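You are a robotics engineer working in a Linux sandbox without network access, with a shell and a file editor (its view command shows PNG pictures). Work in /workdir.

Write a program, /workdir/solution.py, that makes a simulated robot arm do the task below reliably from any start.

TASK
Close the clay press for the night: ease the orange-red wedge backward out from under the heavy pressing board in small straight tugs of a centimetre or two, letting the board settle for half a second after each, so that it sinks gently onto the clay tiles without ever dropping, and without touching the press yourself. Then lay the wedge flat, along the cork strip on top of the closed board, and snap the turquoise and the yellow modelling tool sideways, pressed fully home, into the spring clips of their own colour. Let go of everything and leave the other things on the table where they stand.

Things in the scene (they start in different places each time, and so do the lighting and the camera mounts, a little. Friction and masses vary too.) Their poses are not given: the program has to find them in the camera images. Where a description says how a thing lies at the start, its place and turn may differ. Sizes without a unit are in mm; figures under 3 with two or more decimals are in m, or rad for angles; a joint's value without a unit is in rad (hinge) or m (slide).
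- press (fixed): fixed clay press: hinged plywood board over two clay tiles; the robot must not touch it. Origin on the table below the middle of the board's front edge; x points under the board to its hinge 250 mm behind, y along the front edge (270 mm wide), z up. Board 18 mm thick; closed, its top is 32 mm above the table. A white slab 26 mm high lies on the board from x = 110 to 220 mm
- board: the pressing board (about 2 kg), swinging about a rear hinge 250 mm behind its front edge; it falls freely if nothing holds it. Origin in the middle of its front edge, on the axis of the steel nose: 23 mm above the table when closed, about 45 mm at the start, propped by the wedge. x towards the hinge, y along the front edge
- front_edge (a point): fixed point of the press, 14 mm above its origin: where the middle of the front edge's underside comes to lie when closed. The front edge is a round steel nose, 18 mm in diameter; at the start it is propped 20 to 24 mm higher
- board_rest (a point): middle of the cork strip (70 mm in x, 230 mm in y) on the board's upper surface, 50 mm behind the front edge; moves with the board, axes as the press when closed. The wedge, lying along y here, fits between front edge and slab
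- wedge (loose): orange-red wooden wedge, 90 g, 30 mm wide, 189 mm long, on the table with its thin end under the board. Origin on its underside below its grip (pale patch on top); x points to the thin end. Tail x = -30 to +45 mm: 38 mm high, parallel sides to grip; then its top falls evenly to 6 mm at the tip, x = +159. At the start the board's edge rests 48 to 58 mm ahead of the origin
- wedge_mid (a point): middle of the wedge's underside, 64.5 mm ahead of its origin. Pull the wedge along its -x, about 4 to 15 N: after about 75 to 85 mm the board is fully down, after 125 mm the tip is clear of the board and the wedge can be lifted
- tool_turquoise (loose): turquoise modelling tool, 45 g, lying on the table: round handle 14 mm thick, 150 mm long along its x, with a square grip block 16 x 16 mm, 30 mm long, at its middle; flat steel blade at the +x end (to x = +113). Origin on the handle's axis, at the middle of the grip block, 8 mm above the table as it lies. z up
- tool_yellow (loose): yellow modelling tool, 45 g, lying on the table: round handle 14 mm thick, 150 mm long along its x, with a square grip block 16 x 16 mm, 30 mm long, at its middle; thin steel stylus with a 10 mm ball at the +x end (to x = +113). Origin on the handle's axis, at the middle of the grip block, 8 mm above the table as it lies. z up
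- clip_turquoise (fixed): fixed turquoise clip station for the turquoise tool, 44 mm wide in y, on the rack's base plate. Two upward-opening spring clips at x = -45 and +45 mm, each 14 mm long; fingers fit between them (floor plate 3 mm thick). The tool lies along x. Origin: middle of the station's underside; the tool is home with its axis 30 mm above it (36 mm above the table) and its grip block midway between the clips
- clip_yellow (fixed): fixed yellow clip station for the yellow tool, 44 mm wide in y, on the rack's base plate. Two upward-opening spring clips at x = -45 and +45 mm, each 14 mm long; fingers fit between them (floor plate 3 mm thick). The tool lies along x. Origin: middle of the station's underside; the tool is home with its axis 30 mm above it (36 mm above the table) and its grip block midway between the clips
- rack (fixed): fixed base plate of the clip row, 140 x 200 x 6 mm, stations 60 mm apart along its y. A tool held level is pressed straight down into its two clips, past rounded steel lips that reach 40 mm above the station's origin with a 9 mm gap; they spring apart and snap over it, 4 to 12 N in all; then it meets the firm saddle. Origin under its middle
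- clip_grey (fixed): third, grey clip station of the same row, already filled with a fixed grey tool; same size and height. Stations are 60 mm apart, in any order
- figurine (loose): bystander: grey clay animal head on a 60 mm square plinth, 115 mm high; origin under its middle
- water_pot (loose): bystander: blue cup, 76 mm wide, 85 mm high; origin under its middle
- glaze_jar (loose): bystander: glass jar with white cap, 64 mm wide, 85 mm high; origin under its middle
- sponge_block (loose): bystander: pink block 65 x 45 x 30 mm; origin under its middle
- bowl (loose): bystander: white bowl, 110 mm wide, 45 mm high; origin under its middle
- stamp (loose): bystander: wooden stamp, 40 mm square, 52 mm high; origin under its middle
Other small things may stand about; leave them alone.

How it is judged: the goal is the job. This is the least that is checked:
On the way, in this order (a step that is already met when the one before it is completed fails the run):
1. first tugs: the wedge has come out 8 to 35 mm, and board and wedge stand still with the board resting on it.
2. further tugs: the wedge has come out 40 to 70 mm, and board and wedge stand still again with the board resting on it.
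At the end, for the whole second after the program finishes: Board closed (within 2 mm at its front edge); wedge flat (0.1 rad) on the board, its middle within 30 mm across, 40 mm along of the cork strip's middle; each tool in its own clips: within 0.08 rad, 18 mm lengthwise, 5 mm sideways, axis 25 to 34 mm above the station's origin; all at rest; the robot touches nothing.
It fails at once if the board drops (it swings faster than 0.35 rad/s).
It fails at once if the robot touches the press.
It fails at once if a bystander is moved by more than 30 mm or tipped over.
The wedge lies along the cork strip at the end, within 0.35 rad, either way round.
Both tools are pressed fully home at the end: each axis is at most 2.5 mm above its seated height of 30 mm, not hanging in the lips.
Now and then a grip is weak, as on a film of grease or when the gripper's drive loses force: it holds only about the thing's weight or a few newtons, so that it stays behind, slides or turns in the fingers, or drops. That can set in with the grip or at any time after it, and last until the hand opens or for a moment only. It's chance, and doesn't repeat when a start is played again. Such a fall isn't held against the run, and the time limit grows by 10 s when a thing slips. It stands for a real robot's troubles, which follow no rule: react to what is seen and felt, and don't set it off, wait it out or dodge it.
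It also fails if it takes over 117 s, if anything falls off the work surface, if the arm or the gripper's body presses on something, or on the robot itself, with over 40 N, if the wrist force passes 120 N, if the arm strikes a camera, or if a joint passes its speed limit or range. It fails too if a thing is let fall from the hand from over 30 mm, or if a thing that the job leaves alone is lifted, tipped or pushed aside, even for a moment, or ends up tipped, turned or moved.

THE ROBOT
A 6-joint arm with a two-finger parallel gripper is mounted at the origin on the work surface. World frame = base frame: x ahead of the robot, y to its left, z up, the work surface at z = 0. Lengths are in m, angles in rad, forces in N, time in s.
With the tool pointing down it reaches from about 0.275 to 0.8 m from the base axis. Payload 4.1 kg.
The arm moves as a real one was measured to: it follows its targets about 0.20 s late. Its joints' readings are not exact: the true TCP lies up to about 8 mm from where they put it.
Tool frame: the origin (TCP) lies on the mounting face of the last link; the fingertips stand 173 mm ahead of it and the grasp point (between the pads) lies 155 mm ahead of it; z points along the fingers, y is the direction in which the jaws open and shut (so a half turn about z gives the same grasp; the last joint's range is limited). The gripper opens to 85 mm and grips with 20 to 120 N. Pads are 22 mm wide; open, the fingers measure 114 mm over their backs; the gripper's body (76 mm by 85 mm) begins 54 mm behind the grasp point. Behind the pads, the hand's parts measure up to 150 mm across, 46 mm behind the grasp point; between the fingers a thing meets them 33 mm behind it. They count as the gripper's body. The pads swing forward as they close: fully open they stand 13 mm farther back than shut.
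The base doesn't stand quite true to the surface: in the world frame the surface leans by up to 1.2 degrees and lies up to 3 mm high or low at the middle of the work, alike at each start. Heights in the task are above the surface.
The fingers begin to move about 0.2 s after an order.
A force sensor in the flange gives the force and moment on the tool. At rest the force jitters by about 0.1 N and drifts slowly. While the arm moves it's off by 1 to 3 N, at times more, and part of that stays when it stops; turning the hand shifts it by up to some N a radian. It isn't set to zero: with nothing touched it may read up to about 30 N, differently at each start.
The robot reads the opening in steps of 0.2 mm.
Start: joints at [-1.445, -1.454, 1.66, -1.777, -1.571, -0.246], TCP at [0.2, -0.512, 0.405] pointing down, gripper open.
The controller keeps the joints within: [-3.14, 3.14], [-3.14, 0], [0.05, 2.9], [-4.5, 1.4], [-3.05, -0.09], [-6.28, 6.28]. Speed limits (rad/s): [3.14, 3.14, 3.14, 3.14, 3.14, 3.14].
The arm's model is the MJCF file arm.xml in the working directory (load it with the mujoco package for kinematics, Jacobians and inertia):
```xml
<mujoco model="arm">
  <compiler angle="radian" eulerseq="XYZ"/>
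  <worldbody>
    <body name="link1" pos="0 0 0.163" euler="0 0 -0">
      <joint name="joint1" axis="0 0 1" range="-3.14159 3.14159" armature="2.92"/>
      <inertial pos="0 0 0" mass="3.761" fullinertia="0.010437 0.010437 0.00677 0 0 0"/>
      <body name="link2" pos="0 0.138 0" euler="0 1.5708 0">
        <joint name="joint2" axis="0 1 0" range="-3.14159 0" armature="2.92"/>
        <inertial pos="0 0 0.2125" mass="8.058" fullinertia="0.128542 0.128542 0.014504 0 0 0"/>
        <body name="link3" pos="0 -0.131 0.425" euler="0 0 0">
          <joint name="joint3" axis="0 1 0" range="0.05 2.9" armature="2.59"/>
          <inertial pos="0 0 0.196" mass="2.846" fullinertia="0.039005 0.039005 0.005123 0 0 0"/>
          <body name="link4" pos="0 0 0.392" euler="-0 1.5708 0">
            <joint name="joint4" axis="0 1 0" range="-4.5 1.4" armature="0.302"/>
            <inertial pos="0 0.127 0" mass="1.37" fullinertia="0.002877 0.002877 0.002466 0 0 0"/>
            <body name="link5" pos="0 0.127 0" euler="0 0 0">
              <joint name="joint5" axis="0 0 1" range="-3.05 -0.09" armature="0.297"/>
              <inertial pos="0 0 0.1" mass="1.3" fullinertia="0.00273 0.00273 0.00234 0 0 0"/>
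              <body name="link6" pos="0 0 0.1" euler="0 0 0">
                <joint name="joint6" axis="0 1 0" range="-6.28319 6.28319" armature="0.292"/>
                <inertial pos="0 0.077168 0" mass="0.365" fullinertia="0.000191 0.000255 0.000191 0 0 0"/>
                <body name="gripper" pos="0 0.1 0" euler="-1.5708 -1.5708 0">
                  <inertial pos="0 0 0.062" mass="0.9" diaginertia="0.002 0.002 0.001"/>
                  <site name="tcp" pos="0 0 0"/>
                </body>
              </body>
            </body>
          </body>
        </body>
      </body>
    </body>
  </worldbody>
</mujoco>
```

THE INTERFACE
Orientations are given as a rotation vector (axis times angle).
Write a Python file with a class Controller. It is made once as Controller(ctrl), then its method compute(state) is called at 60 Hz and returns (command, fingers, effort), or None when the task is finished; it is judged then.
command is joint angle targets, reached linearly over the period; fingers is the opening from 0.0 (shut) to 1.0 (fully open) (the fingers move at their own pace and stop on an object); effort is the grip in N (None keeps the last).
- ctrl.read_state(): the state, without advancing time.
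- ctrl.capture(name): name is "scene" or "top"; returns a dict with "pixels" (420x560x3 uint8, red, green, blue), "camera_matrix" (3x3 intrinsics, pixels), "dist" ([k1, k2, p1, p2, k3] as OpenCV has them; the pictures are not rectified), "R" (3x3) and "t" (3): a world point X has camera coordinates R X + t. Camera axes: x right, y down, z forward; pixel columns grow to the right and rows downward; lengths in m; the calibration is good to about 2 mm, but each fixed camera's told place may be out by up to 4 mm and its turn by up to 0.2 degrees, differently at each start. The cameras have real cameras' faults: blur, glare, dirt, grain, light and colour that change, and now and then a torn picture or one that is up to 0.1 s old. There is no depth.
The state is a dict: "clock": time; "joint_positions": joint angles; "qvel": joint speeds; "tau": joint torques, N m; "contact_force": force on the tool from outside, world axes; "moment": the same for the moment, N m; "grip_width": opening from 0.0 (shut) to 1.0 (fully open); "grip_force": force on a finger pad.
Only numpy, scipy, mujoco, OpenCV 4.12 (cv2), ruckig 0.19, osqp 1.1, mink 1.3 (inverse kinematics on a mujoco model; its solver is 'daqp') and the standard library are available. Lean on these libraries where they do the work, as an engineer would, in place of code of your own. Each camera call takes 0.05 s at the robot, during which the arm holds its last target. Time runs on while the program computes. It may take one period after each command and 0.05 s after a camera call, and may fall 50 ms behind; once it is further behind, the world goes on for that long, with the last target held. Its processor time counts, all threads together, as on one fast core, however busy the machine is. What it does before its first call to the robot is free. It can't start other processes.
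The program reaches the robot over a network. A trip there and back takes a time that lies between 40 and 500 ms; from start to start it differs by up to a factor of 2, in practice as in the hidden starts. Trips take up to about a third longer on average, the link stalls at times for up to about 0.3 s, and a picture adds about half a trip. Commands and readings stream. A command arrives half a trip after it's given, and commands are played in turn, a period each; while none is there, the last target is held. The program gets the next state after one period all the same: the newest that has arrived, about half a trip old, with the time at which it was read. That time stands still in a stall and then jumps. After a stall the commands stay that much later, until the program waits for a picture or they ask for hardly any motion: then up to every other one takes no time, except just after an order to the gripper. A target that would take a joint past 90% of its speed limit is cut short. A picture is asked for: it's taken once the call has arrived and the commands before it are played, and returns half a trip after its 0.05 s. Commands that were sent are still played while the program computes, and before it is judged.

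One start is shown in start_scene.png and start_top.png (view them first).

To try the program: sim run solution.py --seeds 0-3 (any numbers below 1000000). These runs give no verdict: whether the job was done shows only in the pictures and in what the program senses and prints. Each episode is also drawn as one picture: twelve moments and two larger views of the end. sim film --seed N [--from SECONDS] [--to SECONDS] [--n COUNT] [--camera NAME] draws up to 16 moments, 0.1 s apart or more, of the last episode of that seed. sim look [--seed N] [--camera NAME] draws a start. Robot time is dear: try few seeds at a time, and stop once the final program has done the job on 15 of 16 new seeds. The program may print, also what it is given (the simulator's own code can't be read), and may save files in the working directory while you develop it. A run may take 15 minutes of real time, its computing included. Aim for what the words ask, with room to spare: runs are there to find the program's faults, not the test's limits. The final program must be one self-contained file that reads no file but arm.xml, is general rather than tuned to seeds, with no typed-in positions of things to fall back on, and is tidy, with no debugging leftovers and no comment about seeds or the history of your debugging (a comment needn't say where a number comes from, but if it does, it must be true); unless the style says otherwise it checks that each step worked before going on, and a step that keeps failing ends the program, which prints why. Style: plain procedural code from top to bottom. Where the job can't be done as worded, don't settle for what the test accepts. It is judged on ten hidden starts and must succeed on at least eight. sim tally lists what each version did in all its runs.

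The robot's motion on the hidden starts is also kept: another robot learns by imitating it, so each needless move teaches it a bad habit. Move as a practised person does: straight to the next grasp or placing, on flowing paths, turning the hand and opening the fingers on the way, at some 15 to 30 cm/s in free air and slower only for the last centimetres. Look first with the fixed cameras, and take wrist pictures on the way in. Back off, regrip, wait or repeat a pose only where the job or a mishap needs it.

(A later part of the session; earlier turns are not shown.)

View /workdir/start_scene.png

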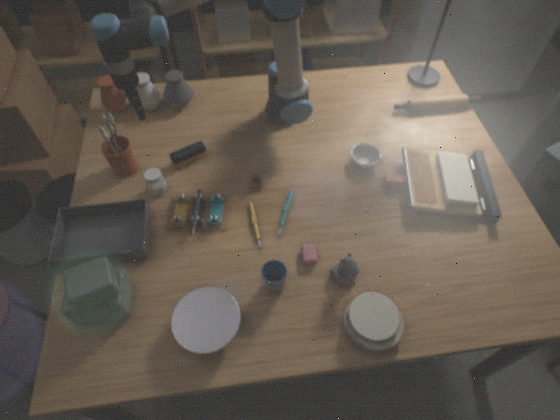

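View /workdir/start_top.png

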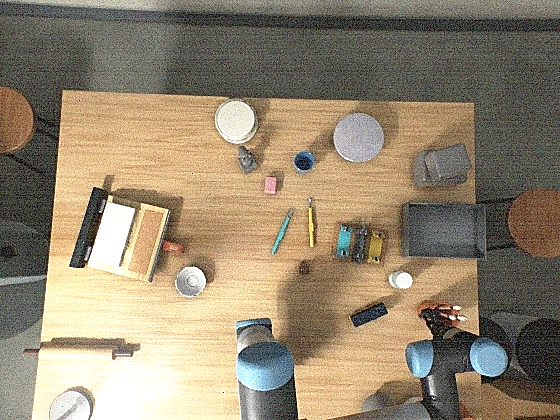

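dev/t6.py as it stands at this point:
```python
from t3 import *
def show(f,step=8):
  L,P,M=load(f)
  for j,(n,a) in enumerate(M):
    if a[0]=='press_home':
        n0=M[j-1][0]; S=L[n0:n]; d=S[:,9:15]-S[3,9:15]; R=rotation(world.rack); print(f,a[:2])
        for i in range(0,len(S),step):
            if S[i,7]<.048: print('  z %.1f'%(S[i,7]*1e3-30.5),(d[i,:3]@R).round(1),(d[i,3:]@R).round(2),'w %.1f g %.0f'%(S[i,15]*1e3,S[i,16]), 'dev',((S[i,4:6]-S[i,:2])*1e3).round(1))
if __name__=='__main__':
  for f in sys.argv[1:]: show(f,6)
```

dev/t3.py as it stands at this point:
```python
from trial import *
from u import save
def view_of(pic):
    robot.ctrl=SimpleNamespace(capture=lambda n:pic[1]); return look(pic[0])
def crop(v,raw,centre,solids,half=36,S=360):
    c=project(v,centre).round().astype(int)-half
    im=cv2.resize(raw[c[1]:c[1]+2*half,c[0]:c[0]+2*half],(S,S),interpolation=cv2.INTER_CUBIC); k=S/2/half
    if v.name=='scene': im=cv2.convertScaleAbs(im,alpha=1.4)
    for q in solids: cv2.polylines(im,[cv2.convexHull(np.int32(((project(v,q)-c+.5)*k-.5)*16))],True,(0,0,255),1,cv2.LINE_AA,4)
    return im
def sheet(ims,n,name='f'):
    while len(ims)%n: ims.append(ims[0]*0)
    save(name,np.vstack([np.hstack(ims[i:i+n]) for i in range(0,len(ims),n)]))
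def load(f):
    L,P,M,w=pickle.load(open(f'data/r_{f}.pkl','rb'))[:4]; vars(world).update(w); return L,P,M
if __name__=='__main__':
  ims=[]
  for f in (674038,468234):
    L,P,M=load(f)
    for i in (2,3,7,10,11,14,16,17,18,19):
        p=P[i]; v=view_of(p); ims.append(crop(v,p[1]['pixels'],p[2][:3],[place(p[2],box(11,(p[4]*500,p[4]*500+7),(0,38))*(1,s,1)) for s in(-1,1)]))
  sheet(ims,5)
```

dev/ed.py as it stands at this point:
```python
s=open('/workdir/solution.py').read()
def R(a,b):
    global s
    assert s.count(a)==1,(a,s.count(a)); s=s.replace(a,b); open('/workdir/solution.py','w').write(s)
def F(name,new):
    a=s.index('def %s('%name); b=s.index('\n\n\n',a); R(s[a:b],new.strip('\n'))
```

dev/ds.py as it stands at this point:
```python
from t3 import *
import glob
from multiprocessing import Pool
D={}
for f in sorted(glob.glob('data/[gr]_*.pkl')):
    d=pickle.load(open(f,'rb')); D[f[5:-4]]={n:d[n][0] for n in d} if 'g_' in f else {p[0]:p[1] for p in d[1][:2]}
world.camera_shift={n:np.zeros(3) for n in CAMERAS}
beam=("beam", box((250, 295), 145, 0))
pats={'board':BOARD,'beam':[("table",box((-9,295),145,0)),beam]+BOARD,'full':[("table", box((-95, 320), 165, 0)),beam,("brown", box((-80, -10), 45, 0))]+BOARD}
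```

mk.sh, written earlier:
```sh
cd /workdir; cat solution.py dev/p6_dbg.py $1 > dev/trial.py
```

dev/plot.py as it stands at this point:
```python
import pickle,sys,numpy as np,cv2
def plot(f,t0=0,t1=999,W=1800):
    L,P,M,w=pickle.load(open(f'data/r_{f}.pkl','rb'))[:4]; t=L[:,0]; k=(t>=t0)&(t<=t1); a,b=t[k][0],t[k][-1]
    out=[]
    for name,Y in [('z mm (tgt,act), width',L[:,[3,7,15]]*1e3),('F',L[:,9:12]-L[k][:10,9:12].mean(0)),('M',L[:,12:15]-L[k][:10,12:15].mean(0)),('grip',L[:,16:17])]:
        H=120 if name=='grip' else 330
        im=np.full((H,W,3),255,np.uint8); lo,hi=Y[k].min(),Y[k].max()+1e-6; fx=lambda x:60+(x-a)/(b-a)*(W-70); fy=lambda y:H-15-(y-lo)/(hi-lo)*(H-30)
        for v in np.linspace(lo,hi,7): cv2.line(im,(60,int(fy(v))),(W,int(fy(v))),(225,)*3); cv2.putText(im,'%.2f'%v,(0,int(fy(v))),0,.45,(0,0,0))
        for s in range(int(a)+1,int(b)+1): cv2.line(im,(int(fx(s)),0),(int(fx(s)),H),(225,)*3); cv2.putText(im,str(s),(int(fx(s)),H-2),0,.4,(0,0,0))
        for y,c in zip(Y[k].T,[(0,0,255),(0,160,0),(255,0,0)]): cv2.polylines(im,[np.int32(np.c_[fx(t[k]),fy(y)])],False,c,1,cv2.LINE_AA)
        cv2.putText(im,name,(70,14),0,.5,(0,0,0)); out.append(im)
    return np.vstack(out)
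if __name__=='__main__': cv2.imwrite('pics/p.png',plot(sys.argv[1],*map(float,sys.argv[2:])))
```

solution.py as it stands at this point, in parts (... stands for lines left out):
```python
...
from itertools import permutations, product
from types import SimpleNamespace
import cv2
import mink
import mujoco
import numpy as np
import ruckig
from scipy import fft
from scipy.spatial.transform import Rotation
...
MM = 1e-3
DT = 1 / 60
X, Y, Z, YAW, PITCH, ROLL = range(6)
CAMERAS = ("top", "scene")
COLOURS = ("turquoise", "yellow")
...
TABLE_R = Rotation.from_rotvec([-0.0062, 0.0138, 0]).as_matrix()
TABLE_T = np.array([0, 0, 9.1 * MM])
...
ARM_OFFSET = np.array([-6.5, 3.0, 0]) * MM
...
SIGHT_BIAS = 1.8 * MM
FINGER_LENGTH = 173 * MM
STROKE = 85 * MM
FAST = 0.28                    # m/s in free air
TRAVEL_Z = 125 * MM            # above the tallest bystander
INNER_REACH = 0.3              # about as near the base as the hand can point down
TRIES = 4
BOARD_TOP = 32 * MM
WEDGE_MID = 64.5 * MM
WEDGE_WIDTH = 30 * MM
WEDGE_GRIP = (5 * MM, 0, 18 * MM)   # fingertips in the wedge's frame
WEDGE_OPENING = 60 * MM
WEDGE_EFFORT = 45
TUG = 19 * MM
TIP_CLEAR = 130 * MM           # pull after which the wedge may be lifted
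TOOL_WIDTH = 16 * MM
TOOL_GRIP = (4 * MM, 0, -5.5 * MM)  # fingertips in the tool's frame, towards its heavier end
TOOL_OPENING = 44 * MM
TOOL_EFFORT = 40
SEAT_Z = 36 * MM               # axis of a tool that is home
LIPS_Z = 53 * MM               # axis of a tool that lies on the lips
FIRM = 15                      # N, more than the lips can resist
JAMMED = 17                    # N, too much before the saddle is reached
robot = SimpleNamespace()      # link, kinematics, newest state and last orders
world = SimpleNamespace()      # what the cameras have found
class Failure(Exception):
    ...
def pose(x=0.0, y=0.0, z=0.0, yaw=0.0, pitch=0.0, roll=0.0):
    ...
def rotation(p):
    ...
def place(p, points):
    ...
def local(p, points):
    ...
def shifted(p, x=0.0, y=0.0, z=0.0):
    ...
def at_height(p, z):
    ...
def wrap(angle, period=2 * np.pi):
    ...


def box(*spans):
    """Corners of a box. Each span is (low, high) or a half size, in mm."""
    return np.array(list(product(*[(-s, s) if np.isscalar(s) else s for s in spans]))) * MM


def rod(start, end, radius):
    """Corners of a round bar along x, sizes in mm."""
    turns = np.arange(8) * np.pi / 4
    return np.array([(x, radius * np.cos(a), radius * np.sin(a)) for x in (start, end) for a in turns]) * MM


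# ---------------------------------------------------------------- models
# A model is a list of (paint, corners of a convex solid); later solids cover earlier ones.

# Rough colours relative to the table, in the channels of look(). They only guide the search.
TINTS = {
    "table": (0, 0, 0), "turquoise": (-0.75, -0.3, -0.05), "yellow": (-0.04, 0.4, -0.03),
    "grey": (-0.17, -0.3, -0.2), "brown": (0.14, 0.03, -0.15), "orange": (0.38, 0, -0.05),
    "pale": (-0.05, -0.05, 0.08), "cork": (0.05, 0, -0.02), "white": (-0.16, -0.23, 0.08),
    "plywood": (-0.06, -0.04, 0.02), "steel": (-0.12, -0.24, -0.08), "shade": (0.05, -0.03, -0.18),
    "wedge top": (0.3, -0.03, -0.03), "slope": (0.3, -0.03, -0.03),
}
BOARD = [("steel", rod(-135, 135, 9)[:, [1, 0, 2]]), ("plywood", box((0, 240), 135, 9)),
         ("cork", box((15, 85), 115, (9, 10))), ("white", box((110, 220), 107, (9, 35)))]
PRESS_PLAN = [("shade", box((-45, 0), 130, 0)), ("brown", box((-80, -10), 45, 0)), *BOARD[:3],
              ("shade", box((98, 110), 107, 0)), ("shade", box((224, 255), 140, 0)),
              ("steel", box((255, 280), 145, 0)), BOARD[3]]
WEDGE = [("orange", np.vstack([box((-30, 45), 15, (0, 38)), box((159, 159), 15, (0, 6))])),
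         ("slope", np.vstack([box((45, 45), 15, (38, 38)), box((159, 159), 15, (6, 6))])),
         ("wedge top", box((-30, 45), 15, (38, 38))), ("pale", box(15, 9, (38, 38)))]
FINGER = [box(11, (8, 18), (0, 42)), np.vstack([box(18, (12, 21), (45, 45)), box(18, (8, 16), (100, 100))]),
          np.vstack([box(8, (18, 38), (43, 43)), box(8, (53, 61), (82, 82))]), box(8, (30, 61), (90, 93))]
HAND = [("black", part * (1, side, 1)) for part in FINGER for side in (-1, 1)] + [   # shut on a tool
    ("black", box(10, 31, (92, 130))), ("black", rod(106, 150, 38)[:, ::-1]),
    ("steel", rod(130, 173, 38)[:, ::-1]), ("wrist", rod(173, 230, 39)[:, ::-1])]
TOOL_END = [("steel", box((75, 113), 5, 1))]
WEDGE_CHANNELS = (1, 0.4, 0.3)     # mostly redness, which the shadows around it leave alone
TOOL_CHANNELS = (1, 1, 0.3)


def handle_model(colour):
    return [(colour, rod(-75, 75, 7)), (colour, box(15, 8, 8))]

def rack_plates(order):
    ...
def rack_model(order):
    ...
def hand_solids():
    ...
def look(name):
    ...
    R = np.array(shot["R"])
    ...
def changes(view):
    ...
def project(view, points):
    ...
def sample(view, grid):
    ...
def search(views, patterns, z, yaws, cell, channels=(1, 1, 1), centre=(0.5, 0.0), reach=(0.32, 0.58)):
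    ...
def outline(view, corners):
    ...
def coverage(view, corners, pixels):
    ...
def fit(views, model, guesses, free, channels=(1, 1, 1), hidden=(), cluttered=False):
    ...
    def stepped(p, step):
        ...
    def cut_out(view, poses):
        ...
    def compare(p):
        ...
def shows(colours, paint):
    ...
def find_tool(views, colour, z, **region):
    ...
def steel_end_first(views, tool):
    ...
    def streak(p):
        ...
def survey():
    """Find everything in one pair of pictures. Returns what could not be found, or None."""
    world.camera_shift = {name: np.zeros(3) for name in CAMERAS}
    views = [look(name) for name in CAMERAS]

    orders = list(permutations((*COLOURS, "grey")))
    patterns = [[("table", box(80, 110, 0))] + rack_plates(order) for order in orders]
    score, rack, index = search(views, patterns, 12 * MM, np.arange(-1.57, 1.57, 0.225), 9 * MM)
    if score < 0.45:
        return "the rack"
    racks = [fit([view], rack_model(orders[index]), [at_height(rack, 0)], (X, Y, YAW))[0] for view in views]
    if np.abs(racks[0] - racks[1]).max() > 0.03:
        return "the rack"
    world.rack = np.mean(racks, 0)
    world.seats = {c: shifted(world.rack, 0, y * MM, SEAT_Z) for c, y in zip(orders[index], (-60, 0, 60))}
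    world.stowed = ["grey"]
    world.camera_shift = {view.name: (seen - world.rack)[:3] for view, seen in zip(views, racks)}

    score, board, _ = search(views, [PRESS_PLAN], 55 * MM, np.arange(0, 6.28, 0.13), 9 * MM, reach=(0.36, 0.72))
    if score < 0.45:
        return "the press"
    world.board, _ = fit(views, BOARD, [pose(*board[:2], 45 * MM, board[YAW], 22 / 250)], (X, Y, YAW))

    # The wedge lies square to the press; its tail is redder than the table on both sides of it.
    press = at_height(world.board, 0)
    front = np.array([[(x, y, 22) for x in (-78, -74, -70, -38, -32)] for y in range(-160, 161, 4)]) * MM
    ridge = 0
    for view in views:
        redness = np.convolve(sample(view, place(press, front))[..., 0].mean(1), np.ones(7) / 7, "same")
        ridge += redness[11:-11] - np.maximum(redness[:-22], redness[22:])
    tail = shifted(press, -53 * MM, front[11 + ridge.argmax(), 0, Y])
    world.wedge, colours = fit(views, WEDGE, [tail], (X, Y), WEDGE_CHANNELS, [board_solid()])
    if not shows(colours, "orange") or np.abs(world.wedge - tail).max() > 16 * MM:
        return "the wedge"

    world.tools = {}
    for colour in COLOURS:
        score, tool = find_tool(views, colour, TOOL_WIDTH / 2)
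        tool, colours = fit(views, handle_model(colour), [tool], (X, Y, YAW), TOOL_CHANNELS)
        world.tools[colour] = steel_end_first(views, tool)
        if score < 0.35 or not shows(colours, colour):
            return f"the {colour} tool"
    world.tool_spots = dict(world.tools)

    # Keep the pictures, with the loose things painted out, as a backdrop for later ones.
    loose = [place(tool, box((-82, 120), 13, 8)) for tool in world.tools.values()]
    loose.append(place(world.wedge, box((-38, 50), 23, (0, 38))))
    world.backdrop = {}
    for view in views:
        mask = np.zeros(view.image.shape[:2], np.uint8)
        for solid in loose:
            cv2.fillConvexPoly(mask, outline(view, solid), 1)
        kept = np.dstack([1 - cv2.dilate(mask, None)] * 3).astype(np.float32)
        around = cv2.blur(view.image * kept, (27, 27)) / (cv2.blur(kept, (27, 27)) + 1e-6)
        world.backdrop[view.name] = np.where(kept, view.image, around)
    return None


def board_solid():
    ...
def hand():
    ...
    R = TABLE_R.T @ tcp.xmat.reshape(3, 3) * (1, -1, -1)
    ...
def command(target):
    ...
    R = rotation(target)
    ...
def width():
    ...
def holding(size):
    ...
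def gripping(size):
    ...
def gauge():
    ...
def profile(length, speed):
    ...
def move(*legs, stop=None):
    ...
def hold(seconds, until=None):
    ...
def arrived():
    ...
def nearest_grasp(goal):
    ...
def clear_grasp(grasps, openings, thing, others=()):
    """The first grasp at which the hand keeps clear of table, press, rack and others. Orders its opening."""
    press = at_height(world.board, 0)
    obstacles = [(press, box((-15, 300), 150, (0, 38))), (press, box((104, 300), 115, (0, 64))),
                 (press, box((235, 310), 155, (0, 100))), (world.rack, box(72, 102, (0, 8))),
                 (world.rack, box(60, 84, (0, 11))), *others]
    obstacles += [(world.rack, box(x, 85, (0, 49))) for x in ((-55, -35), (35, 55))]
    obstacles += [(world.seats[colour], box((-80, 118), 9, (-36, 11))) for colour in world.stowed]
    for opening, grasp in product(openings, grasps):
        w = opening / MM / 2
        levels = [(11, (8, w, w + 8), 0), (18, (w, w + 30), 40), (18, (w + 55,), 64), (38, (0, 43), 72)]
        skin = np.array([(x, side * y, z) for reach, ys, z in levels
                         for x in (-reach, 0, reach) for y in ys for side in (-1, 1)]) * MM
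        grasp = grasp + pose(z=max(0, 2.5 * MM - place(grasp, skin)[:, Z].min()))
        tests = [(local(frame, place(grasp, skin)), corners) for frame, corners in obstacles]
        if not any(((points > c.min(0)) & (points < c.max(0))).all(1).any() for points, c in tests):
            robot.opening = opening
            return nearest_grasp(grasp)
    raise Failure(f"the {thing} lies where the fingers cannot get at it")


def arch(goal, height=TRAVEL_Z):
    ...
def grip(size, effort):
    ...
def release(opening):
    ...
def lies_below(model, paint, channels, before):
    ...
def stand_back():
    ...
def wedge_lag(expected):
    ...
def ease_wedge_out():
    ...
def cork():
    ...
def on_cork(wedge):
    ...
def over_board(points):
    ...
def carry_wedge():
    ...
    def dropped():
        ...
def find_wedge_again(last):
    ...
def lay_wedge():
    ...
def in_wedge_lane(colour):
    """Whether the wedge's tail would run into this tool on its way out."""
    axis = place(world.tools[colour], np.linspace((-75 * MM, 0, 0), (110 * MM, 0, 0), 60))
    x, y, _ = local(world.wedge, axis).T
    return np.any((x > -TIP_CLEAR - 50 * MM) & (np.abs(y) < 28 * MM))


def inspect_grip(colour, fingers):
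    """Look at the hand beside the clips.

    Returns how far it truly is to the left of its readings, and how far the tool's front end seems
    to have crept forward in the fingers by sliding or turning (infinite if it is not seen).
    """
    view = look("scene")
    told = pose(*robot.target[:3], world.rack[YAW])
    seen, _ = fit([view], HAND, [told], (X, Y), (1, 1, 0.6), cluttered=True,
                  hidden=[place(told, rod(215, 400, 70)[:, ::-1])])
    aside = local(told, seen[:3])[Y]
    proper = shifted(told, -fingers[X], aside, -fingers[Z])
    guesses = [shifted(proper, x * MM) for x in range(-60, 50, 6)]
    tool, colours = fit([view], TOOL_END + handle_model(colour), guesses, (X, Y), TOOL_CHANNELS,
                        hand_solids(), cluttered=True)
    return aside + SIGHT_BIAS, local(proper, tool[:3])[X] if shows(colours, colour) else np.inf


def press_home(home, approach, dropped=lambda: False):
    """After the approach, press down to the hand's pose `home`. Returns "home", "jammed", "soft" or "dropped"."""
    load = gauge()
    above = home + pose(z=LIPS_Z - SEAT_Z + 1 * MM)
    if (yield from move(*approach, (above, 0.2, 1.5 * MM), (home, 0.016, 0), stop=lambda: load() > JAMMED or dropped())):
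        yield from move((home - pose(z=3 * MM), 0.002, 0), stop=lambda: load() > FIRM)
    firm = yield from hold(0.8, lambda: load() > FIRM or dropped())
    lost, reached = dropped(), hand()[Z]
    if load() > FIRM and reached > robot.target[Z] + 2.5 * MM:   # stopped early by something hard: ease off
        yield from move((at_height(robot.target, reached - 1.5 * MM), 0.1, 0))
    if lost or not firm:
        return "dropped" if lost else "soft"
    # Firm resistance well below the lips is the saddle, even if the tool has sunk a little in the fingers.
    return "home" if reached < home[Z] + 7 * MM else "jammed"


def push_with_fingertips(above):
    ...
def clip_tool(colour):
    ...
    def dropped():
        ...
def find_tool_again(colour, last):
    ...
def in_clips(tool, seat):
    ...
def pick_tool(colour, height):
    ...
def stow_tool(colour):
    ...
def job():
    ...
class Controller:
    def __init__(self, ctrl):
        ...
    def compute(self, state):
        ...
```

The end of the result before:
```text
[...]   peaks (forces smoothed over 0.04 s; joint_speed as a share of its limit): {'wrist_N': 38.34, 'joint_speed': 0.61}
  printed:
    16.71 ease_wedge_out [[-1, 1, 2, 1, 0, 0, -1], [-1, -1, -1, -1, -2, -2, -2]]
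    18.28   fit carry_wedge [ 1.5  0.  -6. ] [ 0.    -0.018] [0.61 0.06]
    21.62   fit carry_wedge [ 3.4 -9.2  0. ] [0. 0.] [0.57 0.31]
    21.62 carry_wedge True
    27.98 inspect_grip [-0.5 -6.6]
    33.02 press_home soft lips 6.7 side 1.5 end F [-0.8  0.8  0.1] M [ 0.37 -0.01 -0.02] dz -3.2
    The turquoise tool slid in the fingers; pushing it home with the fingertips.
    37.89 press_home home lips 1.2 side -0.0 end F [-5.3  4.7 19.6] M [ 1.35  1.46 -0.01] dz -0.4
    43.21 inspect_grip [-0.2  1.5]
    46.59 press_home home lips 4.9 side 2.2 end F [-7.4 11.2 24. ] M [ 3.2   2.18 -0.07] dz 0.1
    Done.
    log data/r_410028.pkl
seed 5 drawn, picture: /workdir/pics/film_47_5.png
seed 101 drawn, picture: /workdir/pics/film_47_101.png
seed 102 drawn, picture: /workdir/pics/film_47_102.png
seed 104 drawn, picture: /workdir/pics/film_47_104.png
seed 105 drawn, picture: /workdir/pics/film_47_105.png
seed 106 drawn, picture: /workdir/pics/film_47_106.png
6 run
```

```bash
cd /workdir; python dev/t6.py 613139 | sed 's/dev.*//' | sed -n '18,45p'; cat > dev/t17.py <<'E'
from t3 import *
from plot import plot
cv2.imwrite('pics/p.png',np.hstack([plot(613139,41,45,900),plot(429886,49,55,900)]))
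L,P,M=load(613139); ims=[]; s=world.seats['yellow']; print(s,world.rack)
for q in P[:2]+[p for p in P if 41<p[3]<46]: ims.append(crop(view_of(q),q[1]['pixels'],s[:3],[place(s,c) for _,c in TOOL_END+handle_model('y')],60,600))
sheet(ims,2)
E
python dev/t17.py; sim film --seed 102 --from 43 --to 44.2 --n 4
```

View /workdir/pics/f.png

View /workdir/pics/p.png

```text
  z 0.2 [-7.6  6.2 18.2] [ 1.6   2.41 -0.04] w 14.8 g 42 
613139 ('press_home', 'jammed')
  z 17.3 [-19.8  12.7  55.4] [ 3.44  5.1  -0.26] w 14.8 g 49 
  z 16.9 [-27.3  17.2  71.4] [ 4.63  7.16 -0.35] w 14.8 g 51 
  z 16.6 [-34.5  21.2  85.8] [ 5.79  9.18 -0.43] w 14.8 g 53 
  z 16.4 [-26.2  13.2  77.2] [ 3.63  6.97 -0.27] w 14.8 g 52 
  z 16.2 [-25.4   7.5  77.7] [1.67 6.8  0.34] w 14.8 g 52 
613139 ('press_home', 'jammed')
  z 17.5 [-16.4   9.   45. ] [ 2.74  3.79 -0.22] w 14.8 g 48 
  z 16.9 [-26.2  15.   66.4] [ 4.35  6.6  -0.33] w 14.8 g 51 
  z 16.7 [-31.5  18.   77.7] [ 5.22  8.11 -0.39] w 14.8 g 52 
  z 16.3 [-25.1  11.3  74.3] [2.82 6.63 0.1 ] w 14.8 g 52 
  z 16.1 [-29.4  10.1  88.1] [2.76 7.85 0.07] w 14.8 g 54 
613139 ('press_home', 'jammed')
  z 17.4 [-16.2  10.1  47.5] [ 2.87  3.96 -0.19] w 14.8 g 48 
  z 17.2 [-20.7  13.1  57.4] [ 3.61  5.24 -0.25] w 14.8 g 49 
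  z 16.5 [-29.7  19.7  73.5] [ 5.27  7.52 -0.3 ] w 14.8 g 51 
  z 16.1 [-30.5  11.6  86.3] [2.91 8.08 0.24] w 14.8 g 53 
  z 15.9 [-25.6   3.3  82.2] [0.58 6.73 0.51] w 14.8 g 53 
613139 ('press_home', 'jammed')
  z 17.1 [-13.5   6.9  44.5] [ 1.81  3.51 -0.19] w 14.8 g 48 
  z 16.7 [-21.7  11.4  61.5] [ 3.05  5.7  -0.29] w 14.8 g 50 
  z 16.3 [-29.1  16.2  78.3] [ 4.29  7.85 -0.38] w 14.8 g 52 
  z 16.0 [-35.3  19.9  90.3] [ 5.26  9.55 -0.46] w 14.8 g 54 
  z 15.9 [-35.7  20.3  90.5] [ 5.34  9.68 -0.46] w 14.8 g 54 
613139 ('press_home', 'jammed')
  z 17.0 [-16.2   7.8  48. ] [ 2.02  4.13 -0.17] w 14.8 g 49 
  z 16.6 [-23.6  11.7  63.1] [ 3.17  6.15 -0.27] w 14.8 g 51 
[ 0.6235 -0.1858  0.036   0.1422  0.      0.    ] [ 0.632  -0.2452  0.      0.1422  0.      0.    ]
picture: /workdir/pics/part_1_102.png
```

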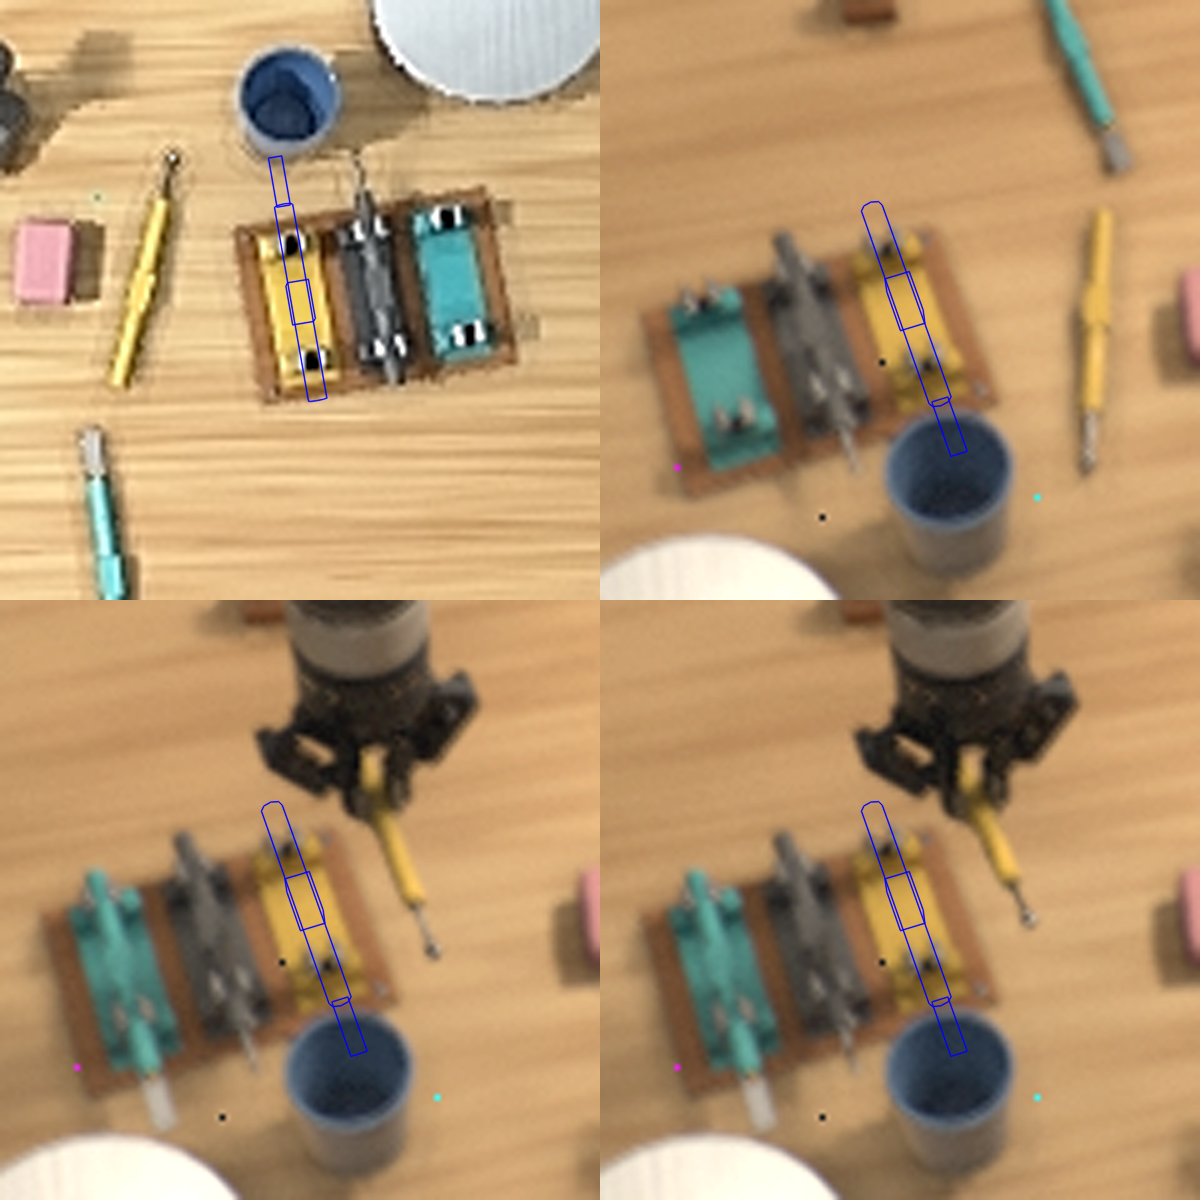

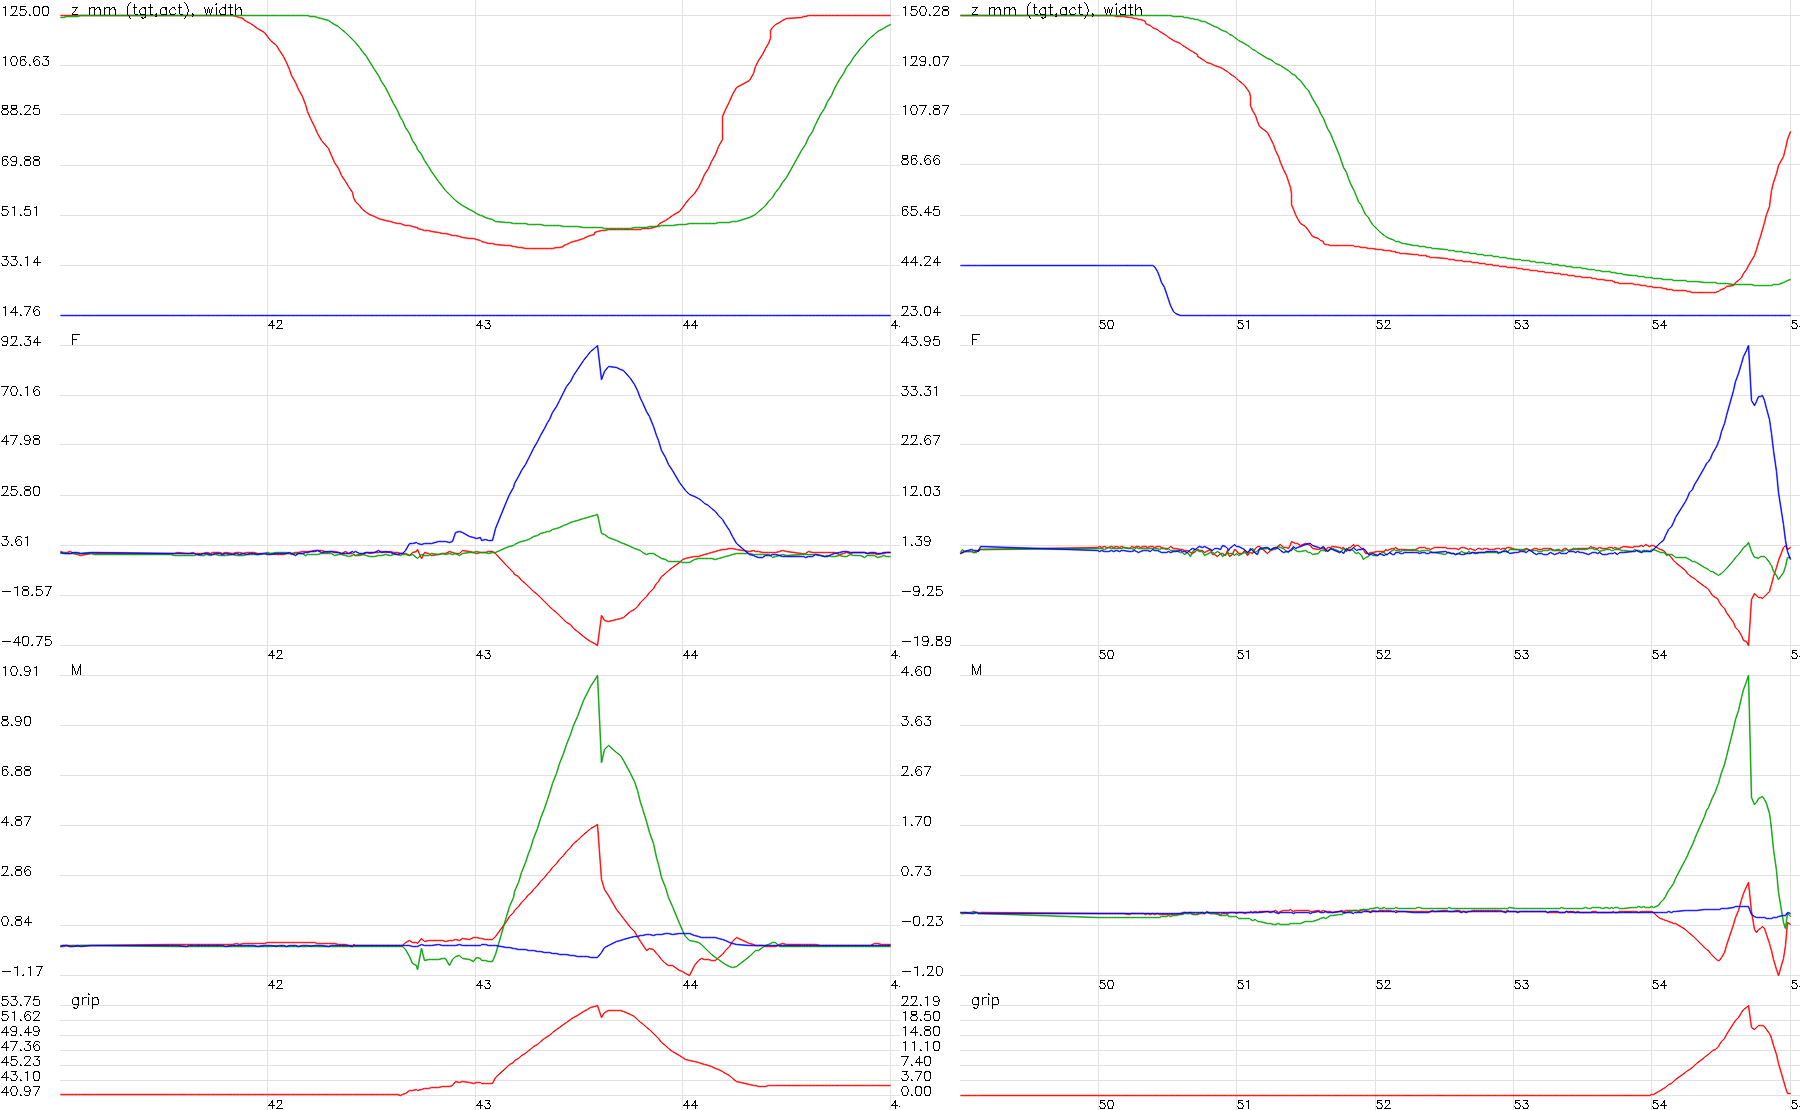

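```bash
cd /workdir/dev; python - <<'E'
from ed import R,F
R('''"slope": (0.3, -0.03, -0.03),''','''"slope": (0.3, -0.03, -0.03), "blue": (-0.5, -0.6, -0.2),''')
R("WEDGE_CHANNELS = ",'''CUP = [("steel", rod(0, 85, 38, 16)[:, ::-1]), ("blue", rod(85, 85, 38, 16)[:, ::-1])]\nWEDGE_CHANNELS = ''')
R("def rod(start, end, radius):","def rod(start, end, radius, sides=8):"); R("np.arange(8) * np.pi / 4","np.arange(sides) * 2 * np.pi / sides")
R("""    world.tool_spots = dict(world.tools)
""","""    world.tool_spots = dict(world.tools)

    # The cup can stand so near the rack that a tool's tip would come down on its rim.
    score, cup, _ = search(views, [[("table", rod(0, 0, 55)[:, ::-1]), CUP[1]]], 75 * MM, [0], 8 * MM, reach=(0.42, 0.58))
    world.cup = fit(views, CUP, [at_height(cup, 0)], (X, Y), TOOL_CHANNELS)[0] if score > 0.4 else None
""")
R("""        world.tools[colour] = steel_end_first(views, tool)
""","""        world.tools[colour], _ = fit(views, TOOL_END + handle_model(colour), [steel_end_first(views, tool)],
                                     (X,), TOOL_CHANNELS)
""")
R("def inspect_grip(",'''def berth(colour):
    """Where the tool is to lie: midway in its clips, or set back or turned about if the cup is in its way."""
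    seat = world.seats[colour]
    for back in range(0, 13, 2):
        tool = shifted(seat, -back * MM)
        if world.cup is None or np.linalg.norm((shifted(tool, 113 * MM) - world.cup)[:2]) > 44 * MM:
            return tool
    return seat + pose(yaw=np.pi)


def inspect_grip(''')
R("(home, 0.016, 0)","(home, 0.013, 0)")
R("(8, w, w + 8)","(8, w, w + 11)")
E
cd ..; sh dev/mk.sh; cat > dev/t18.py <<'E'
from ds import *
import trial
s0=trial.search; sc=[]
def ss(*a,**k): r=s0(*a,**k); sc.append(r[0]); return r
trial.search=ss
def one(k):
    robot.ctrl=SimpleNamespace(capture=lambda n:D[k][n]); r=survey(); V=[look(n) for n in CAMERAS]
    d=[np.linalg.norm((shifted(s,.113)-world.cup)[:2])*1e3-38 for s in [*world.seats.values(),*world.tools.values()]]
    return (k,r,round(sc[-1],2),world.cup[:2],np.round(d),[t[3].round(1) for t in world.tools.values()]),[crop(v,D[k][v.name]['pixels'],world.cup[:3]+[0,0,.05],[place(world.cup,q) for _,q in CUP],22,180) for v in V]
R=Pool(4).map(one,[k for k in D if len(k)>4 and (k[0]=='g' or 'g'+k[1:] not in D)])
for r in R: print(*r[0])
sheet(sum([r[1] for r in R],[]),10)
E
OMP_NUM_THREADS=1 python dev/t18.py | sed 's/np.float64//g'
```

View /workdir/pics/f.png

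```text
g_385187 None 0.74 [ 0.7714 -0.1958] [154. 108.  77. 179. 380.] [(0.1), (0.2)]
g_410028 None 0.77 [ 0.781  -0.1245] [246. 226. 219. 194. 157.] [(0.0), (0.2)]
g_429886 None 0.73 [ 0.708  -0.1106] [335. 277. 220.  79.  32.] [(-0.2), (-0.4)]
g_482965 None 0.78 [ 0.762  -0.1255] [358. 306. 257. 184.  47.] [(0.2), (-0.4)]
g_500836 None 0.75 [ 0.7772 -0.1548] [250. 194. 140. 323. 166.] [(0.4), (0.5)]
g_508723 None 0.77 [ 0.7563 -0.1604] [158. 113.  81. 143. 231.] [(0.4), (0.2)]
g_554790 None 0.55 [ 0.7635 -0.1501] [181. 153. 140. 108. 155.] [(-0.4), (-0.3)]
g_613139 None 0.78 [ 0.7692 -0.1784] [ 73.  19.  -3. 244.  51.] [(0.1), (-0.3)]
g_624152 None 0.76 [ 0.7538 -0.1744] [275. 221. 170. 110.  85.] [(-0.0), (-0.3)]
g_661882 None 0.78 [ 0.7635 -0.1765] [157. 109.  73. 233.  41.] [(0.2), (-0.3)]
g_679395 None 0.77 [ 0.7539 -0.1873] [166. 114.  70. 193. 206.] [(-0.4), (-0.6)]
g_685691 None 0.74 [ 0.7886 -0.1901] [300. 259. 225.  30.  82.] [(0.1), (-0.2)]
g_702671 None 0.73 [ 0.777  -0.1518] [135.  86.  52. 212. 105.] [(0.1), (-0.3)]
g_741742 None 0.75 [ 0.7358 -0.1437] [114.  57.   8.  78. 134.] [(0.1), (0.2)]
g_780433 None 0.76 [ 0.7097 -0.1413] [187. 130.  76. 133. 113.] [(0.1), (0.0)]
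g_922539 None 0.75 [ 0.7426 -0.1322] [280. 233. 193.  66. 111.] [(-0.2), (-0.1)]
r_468234 None 0.59 [ 0.7144 -0.1783] [234. 174. 116. 127. 284.] [(0.3), (0.1)]
r_555189 None 0.72 [ 0.7756 -0.1347] [313. 260. 211.  59. 316.] [(0.3), (0.3)]
r_586193 None 0.74 [ 0.7674 -0.1437] [207. 166. 137.  30. 172.] [(-0.3), (0.1)]
r_597155 None 0.75 [ 0.7845 -0.1866] [236. 182. 133. 107. 303.] [(-0.3), (0.3)]
r_674038 None 0.76 [ 0.7383 -0.1319] [113.  68.  44. 103. 222.] [(0.1), (0.3)]
r_787388 None 0.72 [ 0.7687 -0.1661] [293. 244. 200. 191.  47.] [(-0.2), (0.3)]
```

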